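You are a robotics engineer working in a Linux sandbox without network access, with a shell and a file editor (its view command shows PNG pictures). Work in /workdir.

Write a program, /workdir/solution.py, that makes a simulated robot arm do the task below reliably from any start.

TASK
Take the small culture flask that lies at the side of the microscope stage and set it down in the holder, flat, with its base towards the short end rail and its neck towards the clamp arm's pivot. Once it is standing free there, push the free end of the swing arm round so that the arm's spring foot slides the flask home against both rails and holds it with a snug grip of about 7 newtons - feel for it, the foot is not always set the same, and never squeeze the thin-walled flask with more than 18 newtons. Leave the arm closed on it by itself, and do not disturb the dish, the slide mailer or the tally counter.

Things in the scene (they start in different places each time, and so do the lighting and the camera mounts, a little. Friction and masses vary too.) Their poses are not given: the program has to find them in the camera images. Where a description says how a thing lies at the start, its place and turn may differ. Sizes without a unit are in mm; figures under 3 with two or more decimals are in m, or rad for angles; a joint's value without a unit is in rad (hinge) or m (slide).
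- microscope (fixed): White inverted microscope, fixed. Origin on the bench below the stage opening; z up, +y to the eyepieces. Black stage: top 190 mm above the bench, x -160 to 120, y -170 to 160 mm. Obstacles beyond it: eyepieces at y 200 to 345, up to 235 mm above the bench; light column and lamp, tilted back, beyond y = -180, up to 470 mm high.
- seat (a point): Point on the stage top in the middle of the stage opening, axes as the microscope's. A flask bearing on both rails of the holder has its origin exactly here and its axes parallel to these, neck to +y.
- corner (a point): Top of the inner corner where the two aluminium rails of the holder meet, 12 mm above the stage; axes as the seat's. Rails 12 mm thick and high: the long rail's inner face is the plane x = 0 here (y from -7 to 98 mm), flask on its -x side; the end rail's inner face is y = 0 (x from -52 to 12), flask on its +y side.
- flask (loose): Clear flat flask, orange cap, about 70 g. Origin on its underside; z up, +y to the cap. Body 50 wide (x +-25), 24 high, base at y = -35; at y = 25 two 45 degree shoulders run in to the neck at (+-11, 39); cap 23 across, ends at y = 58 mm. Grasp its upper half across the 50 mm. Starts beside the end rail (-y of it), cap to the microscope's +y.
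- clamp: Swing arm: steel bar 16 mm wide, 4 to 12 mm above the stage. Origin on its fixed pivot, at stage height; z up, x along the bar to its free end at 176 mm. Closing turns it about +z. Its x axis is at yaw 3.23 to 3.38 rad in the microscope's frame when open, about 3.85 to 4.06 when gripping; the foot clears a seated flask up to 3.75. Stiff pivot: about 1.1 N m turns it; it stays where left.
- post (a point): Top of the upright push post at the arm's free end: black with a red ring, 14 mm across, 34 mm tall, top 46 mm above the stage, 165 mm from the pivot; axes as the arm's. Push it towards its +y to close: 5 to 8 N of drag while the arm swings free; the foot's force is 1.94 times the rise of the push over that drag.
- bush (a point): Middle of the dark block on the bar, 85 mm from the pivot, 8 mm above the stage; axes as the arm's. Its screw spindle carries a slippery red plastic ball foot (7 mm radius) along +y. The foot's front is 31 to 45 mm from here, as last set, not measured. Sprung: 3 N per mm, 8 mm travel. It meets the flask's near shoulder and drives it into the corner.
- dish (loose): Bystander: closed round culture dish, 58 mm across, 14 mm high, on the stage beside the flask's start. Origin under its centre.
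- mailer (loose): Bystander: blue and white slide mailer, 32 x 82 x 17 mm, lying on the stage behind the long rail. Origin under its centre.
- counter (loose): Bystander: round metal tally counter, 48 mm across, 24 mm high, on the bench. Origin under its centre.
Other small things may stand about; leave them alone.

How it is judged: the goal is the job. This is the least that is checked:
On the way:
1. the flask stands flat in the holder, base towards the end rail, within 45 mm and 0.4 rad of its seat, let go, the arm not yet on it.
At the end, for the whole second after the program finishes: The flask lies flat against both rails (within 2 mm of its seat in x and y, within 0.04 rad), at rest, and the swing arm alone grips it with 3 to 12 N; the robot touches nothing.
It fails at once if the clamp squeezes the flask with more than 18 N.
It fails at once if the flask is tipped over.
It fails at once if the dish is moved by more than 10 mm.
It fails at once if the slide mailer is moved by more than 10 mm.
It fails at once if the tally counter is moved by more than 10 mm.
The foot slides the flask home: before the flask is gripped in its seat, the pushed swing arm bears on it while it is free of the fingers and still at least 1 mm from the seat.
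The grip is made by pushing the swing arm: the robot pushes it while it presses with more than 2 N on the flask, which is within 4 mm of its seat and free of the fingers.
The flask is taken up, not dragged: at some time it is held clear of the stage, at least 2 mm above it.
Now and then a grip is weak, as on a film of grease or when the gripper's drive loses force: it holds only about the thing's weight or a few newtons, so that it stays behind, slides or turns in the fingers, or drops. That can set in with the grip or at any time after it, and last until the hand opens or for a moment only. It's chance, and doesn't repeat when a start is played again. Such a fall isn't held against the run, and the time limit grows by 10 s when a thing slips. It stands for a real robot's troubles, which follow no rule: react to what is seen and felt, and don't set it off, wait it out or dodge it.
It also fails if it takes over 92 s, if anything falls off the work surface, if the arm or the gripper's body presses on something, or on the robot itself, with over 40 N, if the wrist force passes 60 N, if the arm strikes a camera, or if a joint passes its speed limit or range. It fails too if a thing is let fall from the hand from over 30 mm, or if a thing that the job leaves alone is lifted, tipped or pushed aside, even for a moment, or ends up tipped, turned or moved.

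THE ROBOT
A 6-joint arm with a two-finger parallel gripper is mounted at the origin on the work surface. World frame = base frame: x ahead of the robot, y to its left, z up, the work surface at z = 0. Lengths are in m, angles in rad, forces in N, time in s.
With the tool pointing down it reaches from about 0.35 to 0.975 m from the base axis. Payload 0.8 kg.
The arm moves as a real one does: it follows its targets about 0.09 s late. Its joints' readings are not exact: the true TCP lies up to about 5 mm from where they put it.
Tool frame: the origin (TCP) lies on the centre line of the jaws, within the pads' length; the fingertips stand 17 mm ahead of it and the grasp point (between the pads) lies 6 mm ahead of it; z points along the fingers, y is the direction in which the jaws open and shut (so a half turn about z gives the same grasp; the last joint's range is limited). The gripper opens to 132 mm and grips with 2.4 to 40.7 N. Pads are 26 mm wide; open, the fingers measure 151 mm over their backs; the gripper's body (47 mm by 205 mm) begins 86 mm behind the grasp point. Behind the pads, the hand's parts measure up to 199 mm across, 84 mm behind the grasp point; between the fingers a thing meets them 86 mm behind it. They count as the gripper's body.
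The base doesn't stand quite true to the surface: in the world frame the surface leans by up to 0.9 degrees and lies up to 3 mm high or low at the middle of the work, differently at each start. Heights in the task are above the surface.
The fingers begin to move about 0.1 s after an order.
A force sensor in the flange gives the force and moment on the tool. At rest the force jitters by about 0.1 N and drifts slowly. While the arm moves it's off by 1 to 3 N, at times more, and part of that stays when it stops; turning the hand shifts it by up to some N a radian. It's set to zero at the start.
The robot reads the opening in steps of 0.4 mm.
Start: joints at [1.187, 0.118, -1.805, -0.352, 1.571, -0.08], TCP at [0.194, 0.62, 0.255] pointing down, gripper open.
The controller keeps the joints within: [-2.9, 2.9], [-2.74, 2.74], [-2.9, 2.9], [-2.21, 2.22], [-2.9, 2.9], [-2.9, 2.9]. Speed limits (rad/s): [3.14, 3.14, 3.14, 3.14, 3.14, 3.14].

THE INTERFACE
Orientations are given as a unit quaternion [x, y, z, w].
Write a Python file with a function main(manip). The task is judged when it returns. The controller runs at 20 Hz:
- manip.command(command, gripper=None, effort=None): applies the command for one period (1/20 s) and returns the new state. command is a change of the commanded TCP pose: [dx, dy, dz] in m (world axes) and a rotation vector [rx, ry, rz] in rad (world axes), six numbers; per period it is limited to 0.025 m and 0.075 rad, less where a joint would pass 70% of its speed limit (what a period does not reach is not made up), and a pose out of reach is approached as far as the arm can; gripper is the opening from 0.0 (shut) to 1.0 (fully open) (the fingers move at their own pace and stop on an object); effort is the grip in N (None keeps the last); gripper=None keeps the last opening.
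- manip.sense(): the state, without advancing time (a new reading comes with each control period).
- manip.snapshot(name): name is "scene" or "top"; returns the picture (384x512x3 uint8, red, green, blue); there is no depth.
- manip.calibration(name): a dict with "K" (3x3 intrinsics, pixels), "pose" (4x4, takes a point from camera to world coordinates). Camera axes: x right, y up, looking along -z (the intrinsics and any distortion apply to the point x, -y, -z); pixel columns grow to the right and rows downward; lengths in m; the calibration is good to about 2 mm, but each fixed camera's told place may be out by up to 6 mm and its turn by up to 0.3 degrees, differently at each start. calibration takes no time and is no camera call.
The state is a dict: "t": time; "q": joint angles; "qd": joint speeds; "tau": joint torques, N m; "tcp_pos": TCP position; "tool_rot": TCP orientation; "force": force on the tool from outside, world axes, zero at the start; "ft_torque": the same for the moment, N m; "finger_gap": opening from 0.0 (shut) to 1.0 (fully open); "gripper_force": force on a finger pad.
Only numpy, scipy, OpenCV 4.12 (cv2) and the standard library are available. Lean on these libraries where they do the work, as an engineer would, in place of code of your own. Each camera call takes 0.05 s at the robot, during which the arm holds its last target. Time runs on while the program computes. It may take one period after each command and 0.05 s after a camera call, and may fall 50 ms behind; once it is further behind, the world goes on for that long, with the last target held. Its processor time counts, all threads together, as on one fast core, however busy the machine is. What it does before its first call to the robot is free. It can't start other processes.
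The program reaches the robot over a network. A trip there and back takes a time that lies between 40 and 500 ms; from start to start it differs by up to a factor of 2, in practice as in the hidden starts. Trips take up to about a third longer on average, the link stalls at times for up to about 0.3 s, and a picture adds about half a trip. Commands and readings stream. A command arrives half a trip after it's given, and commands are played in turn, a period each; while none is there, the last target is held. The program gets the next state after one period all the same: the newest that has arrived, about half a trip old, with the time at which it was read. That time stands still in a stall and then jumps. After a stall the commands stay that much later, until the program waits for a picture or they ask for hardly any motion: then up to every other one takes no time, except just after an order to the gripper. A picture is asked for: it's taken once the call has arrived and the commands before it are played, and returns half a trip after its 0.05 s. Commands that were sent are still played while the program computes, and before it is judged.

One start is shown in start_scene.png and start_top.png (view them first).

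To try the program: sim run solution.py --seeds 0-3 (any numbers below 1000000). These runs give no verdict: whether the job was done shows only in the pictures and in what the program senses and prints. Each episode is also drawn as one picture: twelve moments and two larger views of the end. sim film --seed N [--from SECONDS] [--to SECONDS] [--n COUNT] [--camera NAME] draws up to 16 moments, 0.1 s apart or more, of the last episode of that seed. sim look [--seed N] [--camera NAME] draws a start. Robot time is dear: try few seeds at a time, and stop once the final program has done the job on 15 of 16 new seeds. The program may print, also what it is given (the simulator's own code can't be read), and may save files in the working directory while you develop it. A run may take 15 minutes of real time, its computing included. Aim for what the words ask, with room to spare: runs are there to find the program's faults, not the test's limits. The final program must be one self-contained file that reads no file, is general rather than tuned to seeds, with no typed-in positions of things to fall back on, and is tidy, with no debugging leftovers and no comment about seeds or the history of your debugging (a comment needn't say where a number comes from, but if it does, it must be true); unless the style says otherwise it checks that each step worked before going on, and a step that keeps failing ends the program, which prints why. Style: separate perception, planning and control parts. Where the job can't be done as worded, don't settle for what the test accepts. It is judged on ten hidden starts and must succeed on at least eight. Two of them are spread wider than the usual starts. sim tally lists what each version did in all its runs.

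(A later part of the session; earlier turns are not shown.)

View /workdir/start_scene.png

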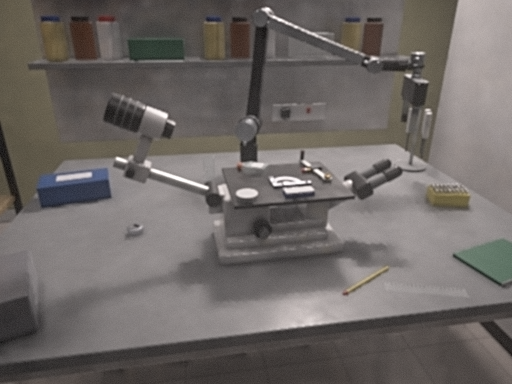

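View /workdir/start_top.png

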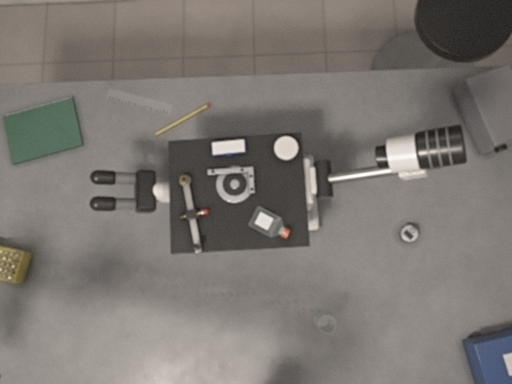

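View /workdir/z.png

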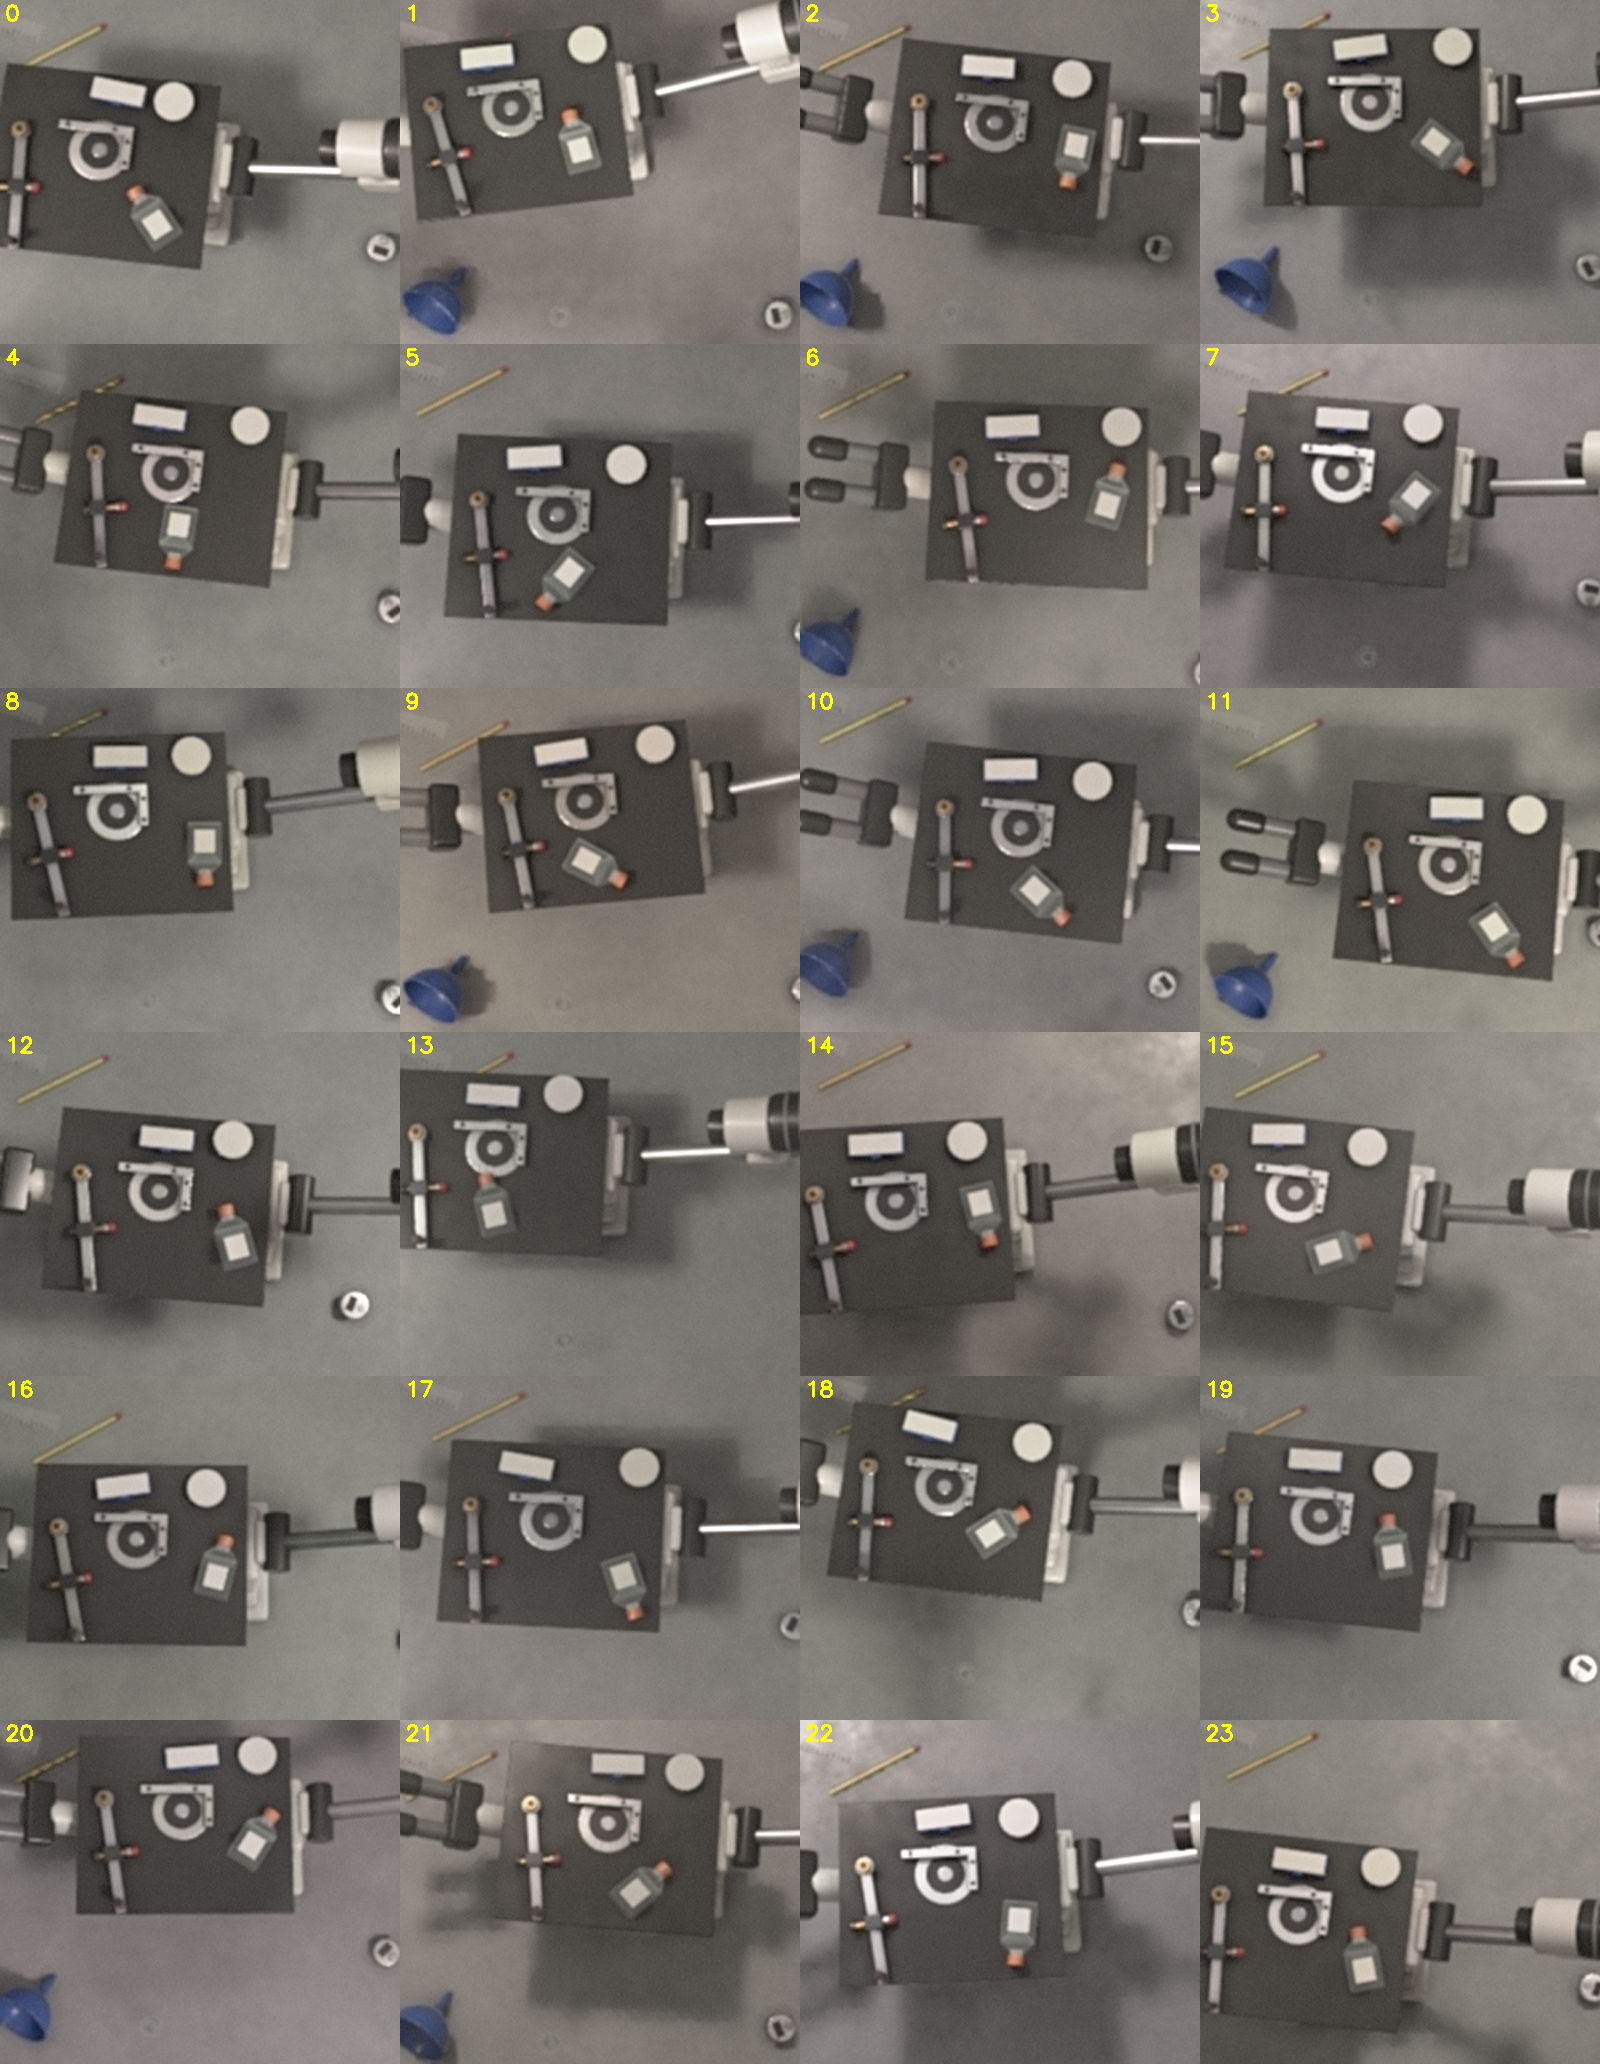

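```bash
cd /workdir; cat > probe.py <<'E'
import numpy as np, cv2, pickle
from scipy.spatial.transform import Rotation as R
def main(m):
    cal={n:m.calibration(n) for n in('top','scene')}; print(cal)
    log=[];ims={}
    s=m.sense(); print(s)
    st=dict(p=np.array(s['tcp_pos']),r=R.from_quat(s['tool_rot']),tag='')
    print(st['r'].as_matrix())
    def snap(k):
        for n in cal: ims[k,n]=(m.snapshot(n),m.sense())
    def cmd(d,w=np.zeros(3),g=None):
        s=m.command(list(d)+list(w),g); st['p']=st['p']+d; st['r']=R.from_rotvec(w)*st['r']
        log.append(dict(s,cp=st['p'].copy(),tag=st['tag'])); return s
    def wait(n,g=None):
        for i in range(n): s=cmd(np.zeros(3),g=g)
        return s
    def go(p,r,T,g=None):
        d=np.array(p)-st['p'];w=(r*st['r'].inv()).as_rotvec();n=int(T*20)
        u=np.diff(.5-.5*np.cos(np.linspace(0,np.pi,n+1)))
        for k in u: cmd(d*k,w*k,g)
    def down(y): return R.from_euler('z',y)*R.from_euler('x',np.pi)
    snap(0)
    K=np.array(cal['top']['K']);T=np.array(cal['top']['pose'])
    def back(u,v,z):
        d=T[:3,:3]@np.array([(u-K[0,2])/K[0,0],-(v-K[1,2])/K[1,1],-1]);return T[:3,3]+d*(z-T[2,3])/d[2]
    P=back(135+85/1.6,85+222/1.6,.19);print(P)
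    M=st['r'].as_matrix();y0=np.arctan2(M[1,0],M[0,0]);print(y0)
    y=np.round((y0-1.187)/(np.pi/2))*np.pi/2
    st['tag']='move'
    go(st['p']+[0,0,.08],st['r'],1)
    go(P+[0,0,.14],down(y),3,0.5);go(P+[0,0,.05],down(y),1);wait(15);snap(1)
    go(P+[0,0,.05],down(y+np.pi/2),2,0.);wait(15);snap(2)
    st['tag']='slow'
    for i in range(50): cmd(np.array([0,-.0002,0]))
    wait(20)
    for i in range(20): cmd(np.array([0,.0005,0]))
    wait(20)
    go(P+[0,0,.032],st['r'],1);f0=np.array(wait(15)['force'])
    st['tag']='touch'
    for i in range(100):
        s=cmd(np.array([0,0,-.0003]))
        if s['force'][2]-f0[2]>4:break
    wait(15);snap(3)
    st['tag']='up'
    go(P+[0,0,.1],st['r'],1);wait(10)
    pickle.dump((cal,log,ims),open('d/probe.pkl','wb'))
E
time sim run probe.py --seeds 0
```

```text
seed 0: ran (23.82 s)
  peaks (forces smoothed over 0.04 s; joint_speed as a share of its limit): {'wrist_N': 11.56, 'joint_speed': 0.4}
  printed:
    {'top': {'K': array([[465.20162607,   0.        , 262.0178664 ],
           [  0.        , 465.20162607, 195.14442714],
           [  0.        ,   0.        ,   1.        ]]), 'pose': array([[-0.0072992 ,  0.98373037, -0.17950286,  0.35895869],
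           [-0.9999518 , -0.00835932, -0.00515014, -0.07184318],
           [-0.00656687,  0.17945661,  0.98374397,  1.27962021],
           [ 0.        ,  0.        ,  0.        ,  1.        ]])}, 'scene': {'K': array([[390.25528223,   0.        , 258.20623299],
           [  0.        , 390.25528223, 189.01070033],
           [  0.        ,   0.        ,   1.        ]]), 'pose': array([[ 0.17123715, -0.41123504,  0.89530083,  1.58433406],
           [ 0.98512887,  0.05845743, -0.16156682, -0.2365524 ],
           [ 0.01410495,  0.90965294,  0.41512959,  0.63071703],
           [ 0.        ,  0.        ,  0.        ,  1.        ]])}}
    {'t': 0.0, 'q': array([ 1.18809103,  0.11817316, -1.81725677, -0.33790746,  1.57349997,
           -0.08013533]), 'qd': array([-0.00074859, -0.01219148,  0.0354432 , -0.0360662 ,  0.01442265,
           -0.0005104 ]), 'tau': array([ 2.35890750e-02, -1.80513746e+01,  1.05370971e+01, -1.75716443e+00,
           -1.18414022e-02,  2.44586216e-02]), 'tcp_pos': array([0.19044821, 0.61339311, 0.24562169]), 'tool_rot': array([ 0.80553546,  0.59239534, -0.01207522,  0.00588022]), 'force': array([0., 0., 0.]), 'ft_torque': array([-7.99072540e-05, -1.12432059e-03,  6.80113219e-04]), 'gripper_force': 0.0, 'finger_gap': 1.0004231524860205}
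    [[ 0.2978439   0.95453291 -0.01248721]
     [ 0.95424889 -0.29806637 -0.02378006]
     [-0.02642087 -0.00483316 -0.99963922]]
    [0.49072595 0.10852597 0.19      ]
    1.2682541169509465
seed 0 drawn, picture: /workdir/pics/film_1_0.png
1 run

real	0m35.993s
user	0m0.053s
sys	0m0.013s
```

```bash
cd /workdir; python3 -c "import matplotlib" ; cat > a.py <<'E'
import pickle,numpy as np,cv2
np.set_printoptions(precision=2,suppress=True,linewidth=200)
cal,log,ims=pickle.load(open('d/probe.pkl','rb'))
for i,s in enumerate(log):
    if i%4==0 or (s['tag']=='touch' and i%2==0):print(i,s['tag'],round(s['t'],2),s['cp']*1e3,(s['tcp_pos']-s['cp'])*1e3,s['force'],s['ft_torque'],s['q'],round(s['finger_gap']*132,1))
rows=[]
for k in (1,2,3):
    rows.append(np.hstack([cv2.resize(x[:,:,::-1],None,fx=4,fy=4,interpolation=cv2.INTER_CUBIC) for x in(ims[k,'top'][0][130:290,90:290],ims[k,'scene'][0][60:220,200:400])]))
cv2.imwrite('z.png',np.vstack(rows))
E
python3 a.py
```

View /workdir/z.png

View /workdir/pics/film_1_0.png

```text
0 move 0.27 [190.45 613.39 246.11] [-0.05 -0.12 -0.52] [-0.37 -0.98 -0.63] [-0.03  0.03  0.01] [ 1.19  0.12 -1.82 -0.34  1.57 -0.08] 132.1
4 move 0.46 [190.45 613.39 257.34] [  0.13   0.23 -10.86] [-0.83 -1.05 -1.17] [-0.06  0.05 -0.  ] [ 1.19  0.12 -1.82 -0.34  1.57 -0.08] 132.1
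8 move 0.66 [190.45 613.39 279.36] [  2.17   4.38 -15.16] [-0.96  0.46 -0.62] [-0.01  0.03 -0.01] [ 1.19  0.11 -1.79 -0.32  1.57 -0.08] 132.1
12 move 0.87 [190.45 613.39 303.78] [  3.11   6.35 -12.15] [-0.68 -0.95 -1.63] [-0.05  0.02  0.  ] [ 1.19  0.09 -1.75 -0.27  1.57 -0.08] 132.1
16 move 1.06 [190.45 613.39 321.26] [ 3.43  7.02 -5.37] [-0.67  0.42 -0.82] [-0.03  0.03 -0.  ] [ 1.19  0.08 -1.71 -0.22  1.57 -0.08] 132.1
20 move 1.27 [190.65 613.05 325.62] [3.29 7.49 7.13] [-0.28 -0.12 -0.38] [-0.04  0.04 -0.  ] [ 1.19  0.07 -1.69 -0.18  1.57 -0.08] 132.1
24 move 1.47 [195.56 604.79 325.7 ] [-1.35 14.66  9.63] [-0.19  0.29 -1.11] [-0.02  0.02 -0.02] [ 1.19  0.07 -1.68 -0.18  1.57 -0.08] 126.5
28 move 1.67 [206.81 585.88 325.86] [-8.11 27.11 16.27] [-0.54  0.8  -0.15] [0.03 0.1  0.  ] [ 1.18  0.05 -1.69 -0.18  1.57 -0.07] 87.7
32 move 1.86 [223.91 557.14 326.11] [-12.38  33.91  11.13] [ 0.66 -0.76 -0.91] [0.   0.02 0.01] [ 1.14  0.01 -1.73 -0.18  1.57 -0.05] 66.8
36 move 2.07 [246.1  519.82 326.43] [-15.22  39.35  10.31] [ 0.52 -0.99 -1.61] [-0.04  0.03  0.  ] [ 1.09 -0.04 -1.79 -0.18  1.57 -0.02] 66.0
40 move 2.25 [272.43 475.56 326.82] [-20.45  48.88  10.44] [ 1.48 -0.39  0.69] [-0.03 -0.01  0.  ] [ 1.03 -0.1  -1.84 -0.18  1.57  0.01] 66.0
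44 move 2.47 [301.73 426.29 327.24] [-20.73  49.85  11.1 ] [ 2.25 -0.2  -0.31] [-0.05 -0.06 -0.  ] [ 0.95 -0.17 -1.9  -0.18  1.57  0.04] 66.0
48 move 2.66 [332.73 374.17 327.7 ] [-23.46  54.32  11.36] [ 2.85 -1.19 -0.41] [-0.05 -0.05 -0.02] [ 0.85 -0.23 -1.95 -0.17  1.56  0.07] 66.0
52 move 2.87 [364.07 321.47 328.15] [-22.53  52.48  11.54] [ 3.91 -3.56  0.07] [-0.12 -0.1  -0.02] [ 0.73 -0.29 -2.   -0.16  1.56  0.08] 66.0
56 move 3.06 [394.39 270.5  328.6 ] [-22.97  52.97  11.69] [ 5.43 -2.8   1.  ] [-0.13 -0.16 -0.05] [ 0.61 -0.33 -2.03 -0.15  1.56  0.09] 66.0
60 move 3.26 [422.36 223.47 329.  ] [-20.91  49.18  11.74] [ 6.11 -3.25 -0.14] [-0.15 -0.14 -0.06] [ 0.49 -0.35 -2.04 -0.14  1.56  0.1 ] 66.0
64 move 3.47 [446.75 182.46 329.36] [-17.35  41.3   11.53] [ 4.93 -4.35 -0.37] [-0.18 -0.13 -0.06] [ 0.38 -0.35 -2.04 -0.14  1.56  0.11] 66.0
68 move 3.67 [466.5  149.25 329.65] [-15.54  31.84   9.07] [ 5.02 -5.65 -0.4 ] [-0.22 -0.16 -0.07] [ 0.28 -0.35 -2.04 -0.15  1.56  0.11] 66.0
72 move 3.87 [480.75 125.29 329.85] [-11.14  19.01   6.01] [ 6.96 -6.1  -1.33] [-0.25 -0.18 -0.06] [ 0.2  -0.33 -2.04 -0.16  1.56  0.12] 66.0
76 move 4.05 [488.88 111.63 329.97] [-5.75 14.13  7.66] [ 6.28 -6.73 -0.68] [-0.26 -0.2  -0.08] [ 0.16 -0.31 -2.02 -0.16  1.56  0.13] 66.0
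80 move 4.26 [490.73 108.53 329.45] [1.8  7.26 9.72] [ 7.24 -8.24 -0.22] [-0.28 -0.21 -0.09] [ 0.13 -0.29 -2.01 -0.17  1.56  0.13] 66.0
84 move 4.47 [490.73 108.53 316.82] [ 4.27  7.34 22.32] [ 5.97 -7.09 -1.02] [-0.29 -0.17 -0.09] [ 0.13 -0.29 -2.   -0.17  1.56  0.13] 66.0
88 move 4.67 [490.73 108.53 292.04] [ 6.87  8.56 38.35] [ 6.3  -8.17 -0.5 ] [-0.25 -0.19 -0.08] [ 0.13 -0.28 -2.02 -0.2   1.57  0.13] 66.0
92 move 4.87 [490.73 108.53 264.57] [ 4.95  8.02 35.41] [ 6.23 -8.08  0.27] [-0.28 -0.15 -0.08] [ 0.13 -0.27 -2.07 -0.26  1.57  0.13] 66.0
96 move 5.07 [490.73 108.53 244.9 ] [ 4.57  7.93 27.56] [ 6.42 -8.18 -1.35] [-0.28 -0.19 -0.07] [ 0.13 -0.25 -2.12 -0.33  1.57  0.13] 66.0
100 move 5.26 [490.73 108.53 240.  ] [ 4.02  7.46 14.13] [ 6.51 -8.27  0.07] [-0.28 -0.2  -0.09] [ 0.13 -0.23 -2.15 -0.37  1.56  0.13] 66.0
104 move 5.46 [490.73 108.53 240.  ] [ 4.34  7.31 10.49] [ 5.8  -7.8   0.08] [-0.28 -0.19 -0.08] [ 0.13 -0.23 -2.16 -0.38  1.56  0.13] 66.0
108 move 5.66 [490.73 108.53 240.  ] [ 4.4   7.23 10.52] [ 6.52 -7.33 -0.29] [-0.28 -0.18 -0.08] [ 0.13 -0.23 -2.16 -0.38  1.56  0.13] 66.0
112 move 5.86 [490.73 108.53 240.  ] [3.93 7.17 9.78] [ 6.57 -6.76 -0.37] [-0.25 -0.2  -0.09] [ 0.13 -0.23 -2.16 -0.38  1.56  0.13] 66.0
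116 move 6.3 [490.73 108.53 240.  ] [4.   6.73 9.71] [ 6.35 -6.97 -0.67] [-0.25 -0.19 -0.09] [ 0.13 -0.23 -2.16 -0.38  1.56  0.13] 66.0
120 move 6.51 [490.73 108.53 240.  ] [4.03 6.59 9.71] [ 4.97 -7.38 -0.25] [-0.25 -0.18 -0.08] [ 0.13 -0.23 -2.16 -0.38  1.56  0.1 ] 42.2
124 move 6.71 [490.73 108.53 240.  ] [4.12 6.4  9.73] [ 6.98 -5.72 -0.03] [-0.23 -0.2  -0.07] [ 0.13 -0.23 -2.16 -0.38  1.56  0.01] 4.1
128 move 6.9 [490.73 108.53 240.  ] [3.96 6.36 9.29] [ 5.06 -5.5   2.39] [-0.19 -0.17 -0.07] [ 0.13 -0.23 -2.16 -0.38  1.57 -0.15] 0.4
132 move 7.1 [490.73 108.53 240.  ] [3.95 6.34 9.11] [ 4.87 -2.64  0.64] [-0.13 -0.13 -0.05] [ 0.12 -0.23 -2.16 -0.38  1.57 -0.36] 0.4
136 move 7.29 [490.73 108.53 240.  ] [4.08 6.33 9.1 ] [ 2.45 -2.72 -0.95] [-0.14 -0.09 -0.01] [ 0.12 -0.23 -2.16 -0.38  1.58 -0.6 ] 0.4
140 move 7.49 [490.73 108.53 240.  ] [3.32 6.2  8.39] [1.74 0.22 1.16] [-0.03 -0.04 -0.01] [ 0.12 -0.23 -2.16 -0.38  1.58 -0.84] 0.4
144 move 7.71 [490.73 108.53 240.  ] [2.24 5.71 6.64] [-0.14  0.78 -0.72] [-0.05  0.02 -0.01] [ 0.12 -0.23 -2.16 -0.37  1.59 -1.09] 0.4
148 move 7.9 [490.73 108.53 240.  ] [1.42 4.49 5.05] [-1.15  1.27  0.23] [-0.02  0.05 -0.01] [ 0.12 -0.23 -2.16 -0.37  1.59 -1.27] 0.4
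152 move 8.1 [490.73 108.53 240.  ] [0.7  3.92 3.81] [-1.76  0.93  0.2 ] [ 0.    0.08 -0.02] [ 0.12 -0.23 -2.16 -0.36  1.58 -1.4 ] 0.4
156 move 8.29 [490.73 108.53 240.  ] [0.24 4.4  3.32] [-2.93 -0.14 -0.19] [-0.04  0.16  0.02] [ 0.12 -0.23 -2.16 -0.36  1.59 -1.45] 0.4
160 move 8.5 [490.73 108.53 240.  ] [2.94 5.94 7.87] [-2.27  0.34 -0.55] [-0.04  0.08  0.  ] [ 0.12 -0.23 -2.15 -0.36  1.59 -1.46] 0.4
164 move 8.71 [490.73 108.53 240.  ] [3.68 6.45 9.29] [-3.07 -0.47 -0.4 ] [-0.08  0.12  0.02] [ 0.12 -0.23 -2.15 -0.36  1.59 -1.46] 0.4
168 move 8.9 [490.73 108.53 240.  ] [3.91 6.66 9.71] [-3.28 -0.02 -0.94] [-0.05  0.1   0.01] [ 0.12 -0.23 -2.15 -0.36  1.6  -1.45] 0.4
172 slow 9.37 [490.73 107.93 240.  ] [3.99 7.4  9.89] [-2.93 -0.44 -0.65] [-0.05  0.13  0.03] [ 0.12 -0.23 -2.15 -0.36  1.6  -1.45] 0.4
176 slow 9.57 [490.73 107.13 240.  ] [4.11 7.54 9.87] [-3.19 -0.41 -0.66] [-0.06  0.13  0.01] [ 0.11 -0.23 -2.15 -0.36  1.6  -1.45] 0.4
180 slow 9.78 [490.73 106.33 240.  ] [4.27 7.53 9.85] [-3.36 -0.91 -0.29] [-0.07  0.13  0.01] [ 0.11 -0.23 -2.15 -0.36  1.6  -1.46] 0.4
184 slow 9.97 [490.73 105.53 240.  ] [4.42 7.47 9.81] [-3.53 -0.82  0.24] [-0.08  0.13  0.01] [ 0.11 -0.23 -2.15 -0.36  1.6  -1.46] 0.4
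188 slow 10.18 [490.73 104.73 240.  ] [4.57 7.44 9.76] [-2.76  0.05 -0.25] [-0.07  0.13  0.  ] [ 0.11 -0.23 -2.15 -0.36  1.6  -1.46] 0.4
192 slow 10.37 [490.73 103.93 240.  ] [4.71 7.53 9.76] [-3.26 -0.33  0.16] [-0.04  0.11  0.01] [ 0.11 -0.23 -2.15 -0.36  1.6  -1.46] 0.4
196 slow 10.57 [490.73 103.13 240.  ] [4.81 7.57 9.74] [-3.2   0.22 -0.07] [-0.04  0.11 -0.  ] [ 0.11 -0.23 -2.15 -0.36  1.6  -1.46] 0.4
200 slow 10.78 [490.73 102.33 240.  ] [ 4.89  7.55 10.77] [-3.34 -0.05  0.16] [-0.05  0.14 -0.01] [ 0.1  -0.23 -2.15 -0.36  1.6  -1.46] 0.4
204 slow 10.98 [490.73 101.53 240.  ] [ 4.97  7.55 11.34] [-2.58  0.45 -0.54] [-0.03  0.11  0.  ] [ 0.1  -0.23 -2.15 -0.36  1.6  -1.47] 0.4
208 slow 11.18 [490.73 100.73 240.  ] [ 5.09  7.57 11.62] [-3.3   0.26 -1.25] [-0.05  0.12  0.  ] [ 0.1  -0.23 -2.15 -0.36  1.6  -1.47] 0.4
212 slow 11.38 [490.73  99.93 240.  ] [ 4.26  7.45 10.27] [-3.86  0.19 -0.62] [-0.03  0.14  0.01] [ 0.1  -0.23 -2.15 -0.36  1.6  -1.47] 0.4
216 slow 11.57 [490.73  99.13 240.  ] [ 4.1   7.49 10.01] [-3.04  0.46 -0.52] [-0.03  0.12 -0.  ] [ 0.1  -0.23 -2.15 -0.36  1.6  -1.47] 0.4
220 slow 11.78 [490.73  98.53 240.  ] [4.06 7.28 9.92] [-2.54  0.34 -0.18] [-0.03  0.12  0.  ] [ 0.1  -0.23 -2.15 -0.36  1.6  -1.47] 0.4
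224 slow 11.98 [490.73  98.53 240.  ] [3.99 6.85 9.83] [-2.05  0.36 -0.5 ] [-0.04  0.1  -0.01] [ 0.1  -0.23 -2.15 -0.36  1.6  -1.47] 0.4
228 slow 12.18 [490.73  98.53 240.  ] [3.99 6.82 9.83] [-2.32  0.39 -0.67] [-0.05  0.09 -0.02] [ 0.1  -0.23 -2.15 -0.36  1.6  -1.47] 0.4
232 slow 12.38 [490.73  98.53 240.  ] [3.97 6.84 9.81] [-2.58  0.61 -0.95] [-0.03  0.11  0.01] [ 0.1  -0.23 -2.15 -0.36  1.6  -1.47] 0.4
236 slow 12.57 [490.73  98.53 240.  ] [3.98 6.84 9.84] [-2.25  0.4  -0.26] [-0.02  0.09 -0.01] [ 0.1  -0.23 -2.15 -0.36  1.6  -1.47] 0.4
240 slow 12.77 [490.73  99.03 240.  ] [3.98 6.34 9.83] [-2.21  0.36 -0.45] [-0.02  0.1   0.  ] [ 0.1  -0.23 -2.15 -0.36  1.6  -1.47] 0.4
244 slow 12.97 [490.73 101.03 240.  ] [3.99 4.34 9.82] [-2.06  0.44 -0.49] [-0.04  0.09  0.01] [ 0.1  -0.23 -2.15 -0.36  1.6  -1.47] 0.4
248 slow 13.18 [490.73 103.03 240.  ] [3.7  3.68 9.84] [-2.85  0.26 -0.22] [-0.02  0.1  -0.  ] [ 0.1  -0.23 -2.15 -0.36  1.6  -1.47] 0.4
252 slow 13.38 [490.73 105.03 240.  ] [3.06 4.59 9.81] [-3.15 -0.26 -0.69] [-0.06  0.13 -0.  ] [ 0.1  -0.23 -2.15 -0.36  1.6  -1.46] 0.4
256 slow 13.57 [490.73 107.03 240.  ] [2.63 5.07 9.47] [-2.93 -0.6  -0.54] [-0.05  0.12  0.02] [ 0.11 -0.23 -2.15 -0.36  1.6  -1.46] 0.4
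260 slow 13.78 [490.73 108.53 240.  ] [2.49 5.73 8.16] [-2.6  -0.46 -0.05] [-0.05  0.09  0.  ] [ 0.11 -0.23 -2.15 -0.36  1.6  -1.46] 0.4
264 slow 13.97 [490.73 108.53 240.  ] [2.32 7.2  7.47] [-4.14  0.1   0.76] [-0.04  0.15  0.  ] [ 0.12 -0.23 -2.15 -0.36  1.6  -1.45] 0.4
268 slow 14.17 [490.73 108.53 240.  ] [3.24 7.42 8.86] [-3.24  0.38  0.34] [-0.05  0.11  0.01] [ 0.12 -0.23 -2.15 -0.36  1.6  -1.45] 0.4
272 slow 14.38 [490.73 108.53 240.  ] [3.7  7.45 9.55] [-3.41 -0.45 -0.52] [-0.05  0.13  0.01] [ 0.12 -0.23 -2.15 -0.36  1.6  -1.45] 0.4
276 slow 14.57 [490.73 108.53 240.  ] [3.8  7.42 9.72] [-3.31 -0.58  0.08] [-0.05  0.12  0.03] [ 0.12 -0.23 -2.15 -0.36  1.6  -1.45] 0.4
280 slow 14.78 [490.73 108.53 239.89] [3.85 7.41 9.92] [-3.45 -0.29 -0.45] [-0.05  0.13  0.02] [ 0.12 -0.23 -2.15 -0.36  1.6  -1.45] 0.4
284 slow 14.98 [490.73 108.53 237.36] [ 4.21  7.48 12.55] [-3.75 -0.02 -0.77] [-0.05  0.13  0.01] [ 0.12 -0.22 -2.15 -0.36  1.6  -1.45] 0.4
288 slow 15.18 [490.73 108.53 232.41] [ 6.07  7.67 17.1 ] [-3.65  0.15 -0.07] [-0.04  0.15  0.02] [ 0.12 -0.22 -2.15 -0.37  1.6  -1.45] 0.4
292 slow 15.38 [490.73 108.53 226.91] [ 6.59  7.3  18.3 ] [-2.64 -1.03 -0.09] [-0.06  0.12  0.02] [ 0.12 -0.22 -2.15 -0.38  1.6  -1.45] 0.4
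296 slow 15.58 [490.73 108.53 222.98] [ 4.84  6.86 13.76] [-2.21 -0.76 -0.19] [-0.04  0.09  0.01] [ 0.12 -0.21 -2.17 -0.39  1.6  -1.45] 0.4
300 slow 15.78 [490.73 108.53 222.  ] [ 4.19  6.79 10.65] [-2.56  0.67 -0.67] [-0.02  0.1   0.  ] [ 0.12 -0.21 -2.17 -0.4   1.6  -1.45] 0.4
304 slow 15.97 [490.73 108.53 222.  ] [ 4.16  6.77 10.06] [-3.41  1.03 -0.1 ] [-0.04  0.14  0.01] [ 0.12 -0.21 -2.17 -0.4   1.6  -1.45] 0.4
308 slow 16.18 [490.73 108.53 222.  ] [4.08 6.77 9.92] [-3.42  0.54 -0.21] [-0.01  0.13  0.01] [ 0.12 -0.21 -2.17 -0.4   1.6  -1.45] 0.4
312 slow 16.38 [490.73 108.53 222.  ] [4.05 6.76 9.85] [-3.63  0.38 -0.38] [-0.02  0.13 -0.  ] [ 0.12 -0.21 -2.17 -0.4   1.6  -1.45] 0.4
316 touch 16.57 [490.73 108.53 221.4 ] [ 4.03  6.75 10.44] [-3.39  0.72 -0.22] [-0.02  0.13  0.01] [ 0.12 -0.21 -2.17 -0.4   1.6  -1.45] 0.4
318 touch 16.68 [490.73 108.53 220.8 ] [ 4.04  6.75 10.96] [-3.76  0.79 -0.38] [-0.05  0.14 -0.01] [ 0.12 -0.21 -2.17 -0.4   1.6  -1.45] 0.4
320 touch 16.77 [490.73 108.53 220.2 ] [ 4.01  6.73 10.92] [-3.49  0.23 -0.53] [-0.03  0.12  0.  ] [ 0.12 -0.21 -2.17 -0.41  1.6  -1.45] 0.4
322 touch 16.88 [490.73 108.53 219.6 ] [ 3.93  6.78 10.7 ] [-2.53  0.24 -0.06] [-0.03  0.11  0.01] [ 0.12 -0.21 -2.18 -0.41  1.6  -1.45] 0.4
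324 touch 16.98 [490.73 108.53 219.  ] [ 4.    6.77 10.75] [-3.01 -0.45 -0.22] [-0.05  0.12  0.01] [ 0.12 -0.2  -2.18 -0.41  1.6  -1.45] 0.4
326 touch 17.07 [490.73 108.53 218.4 ] [ 4.    6.75 10.77] [-2.66  0.35  0.5 ] [-0.04  0.13  0.01] [ 0.12 -0.2  -2.18 -0.41  1.6  -1.45] 0.4
328 touch 17.18 [490.73 108.53 217.8 ] [ 4.    6.75 10.73] [-3.1   0.04  0.06] [-0.04  0.11  0.02] [ 0.12 -0.2  -2.18 -0.41  1.6  -1.45] 0.4
330 touch 17.28 [490.73 108.53 217.2 ] [ 4.    6.79 10.74] [-2.73  0.07  0.  ] [-0.06  0.11 -0.  ] [ 0.12 -0.2  -2.18 -0.41  1.6  -1.45] 0.4
332 touch 17.38 [490.73 108.53 216.6 ] [ 4.    6.77 10.75] [-2.49 -0.81 -0.17] [-0.06  0.12  0.01] [ 0.12 -0.2  -2.18 -0.41  1.6  -1.45] 0.4
334 touch 17.48 [490.73 108.53 216.  ] [ 4.01  6.75 10.8 ] [-3.13 -0.58 -0.55] [-0.09  0.14  0.01] [ 0.12 -0.2  -2.18 -0.42  1.6  -1.45] 0.4
336 touch 17.58 [490.73 108.53 215.4 ] [ 4.01  6.77 10.76] [-3.47 -0.76 -0.97] [-0.09  0.13  0.02] [ 0.12 -0.2  -2.18 -0.42  1.6  -1.45] 0.4
338 touch 17.68 [490.73 108.53 214.8 ] [ 4.02  6.76 10.82] [-3.78 -0.66 -1.15] [-0.07  0.14  0.01] [ 0.12 -0.2  -2.18 -0.42  1.6  -1.45] 0.4
340 touch 17.77 [490.73 108.53 214.2 ] [ 4.02  6.76 10.83] [-3.5   0.31 -0.63] [-0.04  0.16 -0.  ] [ 0.12 -0.2  -2.18 -0.42  1.6  -1.45] 0.4
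342 touch 17.88 [490.73 108.53 213.6 ] [ 4.01  6.75 10.76] [-3.45  0.39 -0.65] [-0.05  0.13  0.01] [ 0.12 -0.2  -2.18 -0.42  1.6  -1.45] 0.4
344 touch 17.98 [490.73 108.53 213.  ] [ 4.    6.76 10.8 ] [-3.29  0.32  0.29] [-0.04  0.13  0.02] [ 0.12 -0.2  -2.18 -0.42  1.6  -1.45] 0.4
346 touch 18.08 [490.73 108.53 212.4 ] [ 4.01  6.77 10.76] [-2.34  0.39  0.03] [-0.03  0.1  -0.  ] [ 0.12 -0.2  -2.19 -0.43  1.6  -1.45] 0.4
348 touch 18.18 [490.73 108.53 211.8 ] [ 4.01  6.75 10.76] [-2.66 -0.07 -0.5 ] [-0.04  0.11  0.  ] [ 0.12 -0.2  -2.19 -0.43  1.6  -1.45] 0.4
350 touch 18.27 [490.73 108.53 211.2 ] [ 4.01  6.76 10.81] [-3.01 -0.14 -0.35] [-0.05  0.11  0.  ] [ 0.12 -0.2  -2.19 -0.43  1.6  -1.45] 0.4
352 touch 18.38 [490.73 108.53 210.6 ] [ 4.01  6.77 10.8 ] [-2.98 -0.25  0.26] [-0.08  0.1   0.  ] [ 0.12 -0.19 -2.19 -0.43  1.6  -1.45] 0.4
354 touch 18.47 [490.73 108.53 210.  ] [ 4.    6.76 10.85] [-2.55 -0.71 -0.05] [-0.07  0.12 -0.  ] [ 0.12 -0.19 -2.19 -0.43  1.6  -1.45] 0.4
356 touch 18.58 [490.73 108.53 209.4 ] [ 3.97  6.74 10.92] [-2.66 -0.48  0.66] [-0.05  0.11  0.  ] [ 0.12 -0.19 -2.19 -0.43  1.6  -1.45] 0.4
358 touch 18.68 [490.73 108.53 208.8 ] [ 4.09  6.76 11.17] [-3.3   0.2   0.35] [-0.03  0.12  0.  ] [ 0.12 -0.19 -2.19 -0.43  1.6  -1.45] 0.4
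360 touch 18.77 [490.73 108.53 208.2 ] [ 4.01  6.75 11.16] [-3.34 -0.02 -0.16] [-0.04  0.11 -0.01] [ 0.12 -0.19 -2.19 -0.44  1.6  -1.45] 0.4
362 touch 18.88 [490.73 108.53 207.6 ] [ 4.01  6.79 11.07] [-2.34 -0.28  0.1 ] [-0.05  0.11 -0.01] [ 0.12 -0.19 -2.19 -0.44  1.6  -1.45] 0.4
364 touch 18.98 [490.73 108.53 207.  ] [ 4.02  6.76 11.07] [-2.44 -0.7  -0.44] [-0.07  0.11 -0.01] [ 0.12 -0.19 -2.19 -0.44  1.6  -1.45] 0.4
366 touch 19.08 [490.73 108.53 206.4 ] [ 4.    6.76 11.05] [-2.6  -0.53 -0.2 ] [-0.07  0.1   0.01] [ 0.12 -0.19 -2.19 -0.44  1.6  -1.45] 0.4
368 touch 19.18 [490.73 108.53 205.8 ] [ 4.01  6.79 11.11] [-2.82  0.48 -0.07] [-0.03  0.11  0.02] [ 0.12 -0.19 -2.19 -0.44  1.6  -1.45] 0.4
370 touch 19.28 [490.73 108.53 205.2 ] [ 4.    6.76 11.06] [-3.14  0.24 -0.28] [-0.04  0.12  0.  ] [ 0.12 -0.19 -2.2  -0.44  1.6  -1.45] 0.4
372 touch 19.38 [490.73 108.53 204.6 ] [ 4.01  6.76 11.11] [-3.58 -0.17 -0.99] [-0.04  0.15  0.02] [ 0.12 -0.19 -2.2  -0.44  1.6  -1.45] 0.4
374 touch 19.48 [490.73 108.53 204.  ] [ 4.02  6.76 11.12] [-3.02  0.02 -0.63] [-0.03  0.12 -0.  ] [ 0.12 -0.19 -2.2  -0.45  1.6  -1.45] 0.4
376 touch 19.57 [490.73 108.53 203.4 ] [ 4.03  6.77 11.14] [-2.6   0.51  1.26] [-0.03  0.23  0.  ] [ 0.12 -0.19 -2.2  -0.45  1.6  -1.45] 0.4
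378 touch 19.68 [490.73 108.53 202.8 ] [ 4.41  6.8  11.79] [-3.08  0.36  0.6 ] [-0.03  0.15  0.02] [ 0.12 -0.19 -2.2  -0.45  1.6  -1.45] 0.4
380 touch 19.78 [490.73 108.53 202.2 ] [ 4.64  6.78 12.32] [-4.32  0.05  3.64] [-0.12  0.55 -0.02] [ 0.12 -0.19 -2.2  -0.45  1.6  -1.44] 0.4
382 touch 19.88 [490.73 108.53 201.6 ] [ 4.65  6.83 12.87] [-7.03 -0.59  4.8 ] [-0.19  0.89 -0.  ] [ 0.12 -0.19 -2.2  -0.45  1.59 -1.45] 0.4
384 touch 19.98 [490.73 108.53 201.6 ] [ 4.63  6.91 12.81] [-8.62 -1.36  7.49] [-0.33  1.31 -0.04] [ 0.12 -0.19 -2.2  -0.45  1.59 -1.45] 0.4
386 touch 20.07 [490.73 108.53 201.6 ] [ 4.63  6.93 12.78] [-10.06  -0.92   9.21] [-0.36  1.63 -0.03] [ 0.12 -0.19 -2.2  -0.45  1.59 -1.45] 0.4
388 touch 20.18 [490.73 108.53 201.6 ] [ 4.63  6.93 12.76] [-10.2   -0.96   9.19] [-0.38  1.68 -0.05] [ 0.12 -0.19 -2.2  -0.45  1.59 -1.45] 0.4
390 touch 20.27 [490.73 108.53 201.6 ] [ 4.64  6.94 12.8 ] [-10.41  -1.35   9.15] [-0.41  1.67 -0.04] [ 0.12 -0.19 -2.2  -0.45  1.59 -1.45] 0.4
392 touch 20.38 [490.73 108.53 201.6 ] [ 4.64  6.95 12.79] [-10.36  -1.36   9.14] [-0.42  1.69 -0.04] [ 0.12 -0.19 -2.2  -0.45  1.59 -1.45] 0.4
394 touch 20.48 [490.73 108.53 201.6 ] [ 4.64  6.93 12.78] [-10.21  -1.19   9.06] [-0.39  1.67 -0.03] [ 0.12 -0.19 -2.2  -0.45  1.59 -1.45] 0.4
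396 touch 20.58 [490.73 108.53 201.6 ] [ 4.64  6.93 12.8 ] [-10.28  -0.96   9.22] [-0.38  1.67 -0.04] [ 0.12 -0.19 -2.2  -0.45  1.59 -1.45] 0.4
400 up 21.05 [490.73 108.53 206.42] [4.63 6.93 7.96] [-10.21  -1.25   9.29] [-0.37  1.67 -0.04] [ 0.12 -0.19 -2.2  -0.45  1.59 -1.45] 0.4
404 up 21.25 [490.73 108.53 225.73] [  1.93   6.6  -11.15] [-0.76  0.12  0.99] [-0.02 -0.07 -0.  ] [ 0.12 -0.19 -2.2  -0.44  1.6  -1.45] 0.4
408 up 21.46 [490.73 108.53 252.71] [  1.87   6.13 -14.96] [-3.41  0.38 -0.53] [-0.02  0.09  0.  ] [ 0.11 -0.22 -2.16 -0.37  1.6  -1.45] 0.4
412 up 21.65 [490.73 108.53 277.05] [  1.97   6.05 -13.17] [-3.22  1.45 -0.33] [-0.02  0.12  0.  ] [ 0.11 -0.24 -2.12 -0.31  1.6  -1.45] 0.4
416 up 21.86 [490.73 108.53 289.46] [ 3.21  6.22 -0.6 ] [-2.5  -1.25  0.17] [-0.07  0.12  0.03] [ 0.11 -0.26 -2.08 -0.26  1.6  -1.45] 0.4
420 up 22.06 [490.73 108.53 290.  ] [3.86 6.28 8.68] [-3.13  0.29 -0.17] [-0.02  0.14  0.01] [ 0.11 -0.26 -2.07 -0.24  1.6  -1.45] 0.4
424 up 22.15 [490.73 108.53 290.  ] [3.52 6.25 8.37] [-3.32  0.33 -1.08] [-0.05  0.11  0.  ] [ 0.11 -0.26 -2.07 -0.24  1.6  -1.45] 0.4
Traceback (most recent call last):
  File "<string>", line 1, in <module>
    import matplotlib
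ModuleNotFoundError: No module named 'matplotlib'
```

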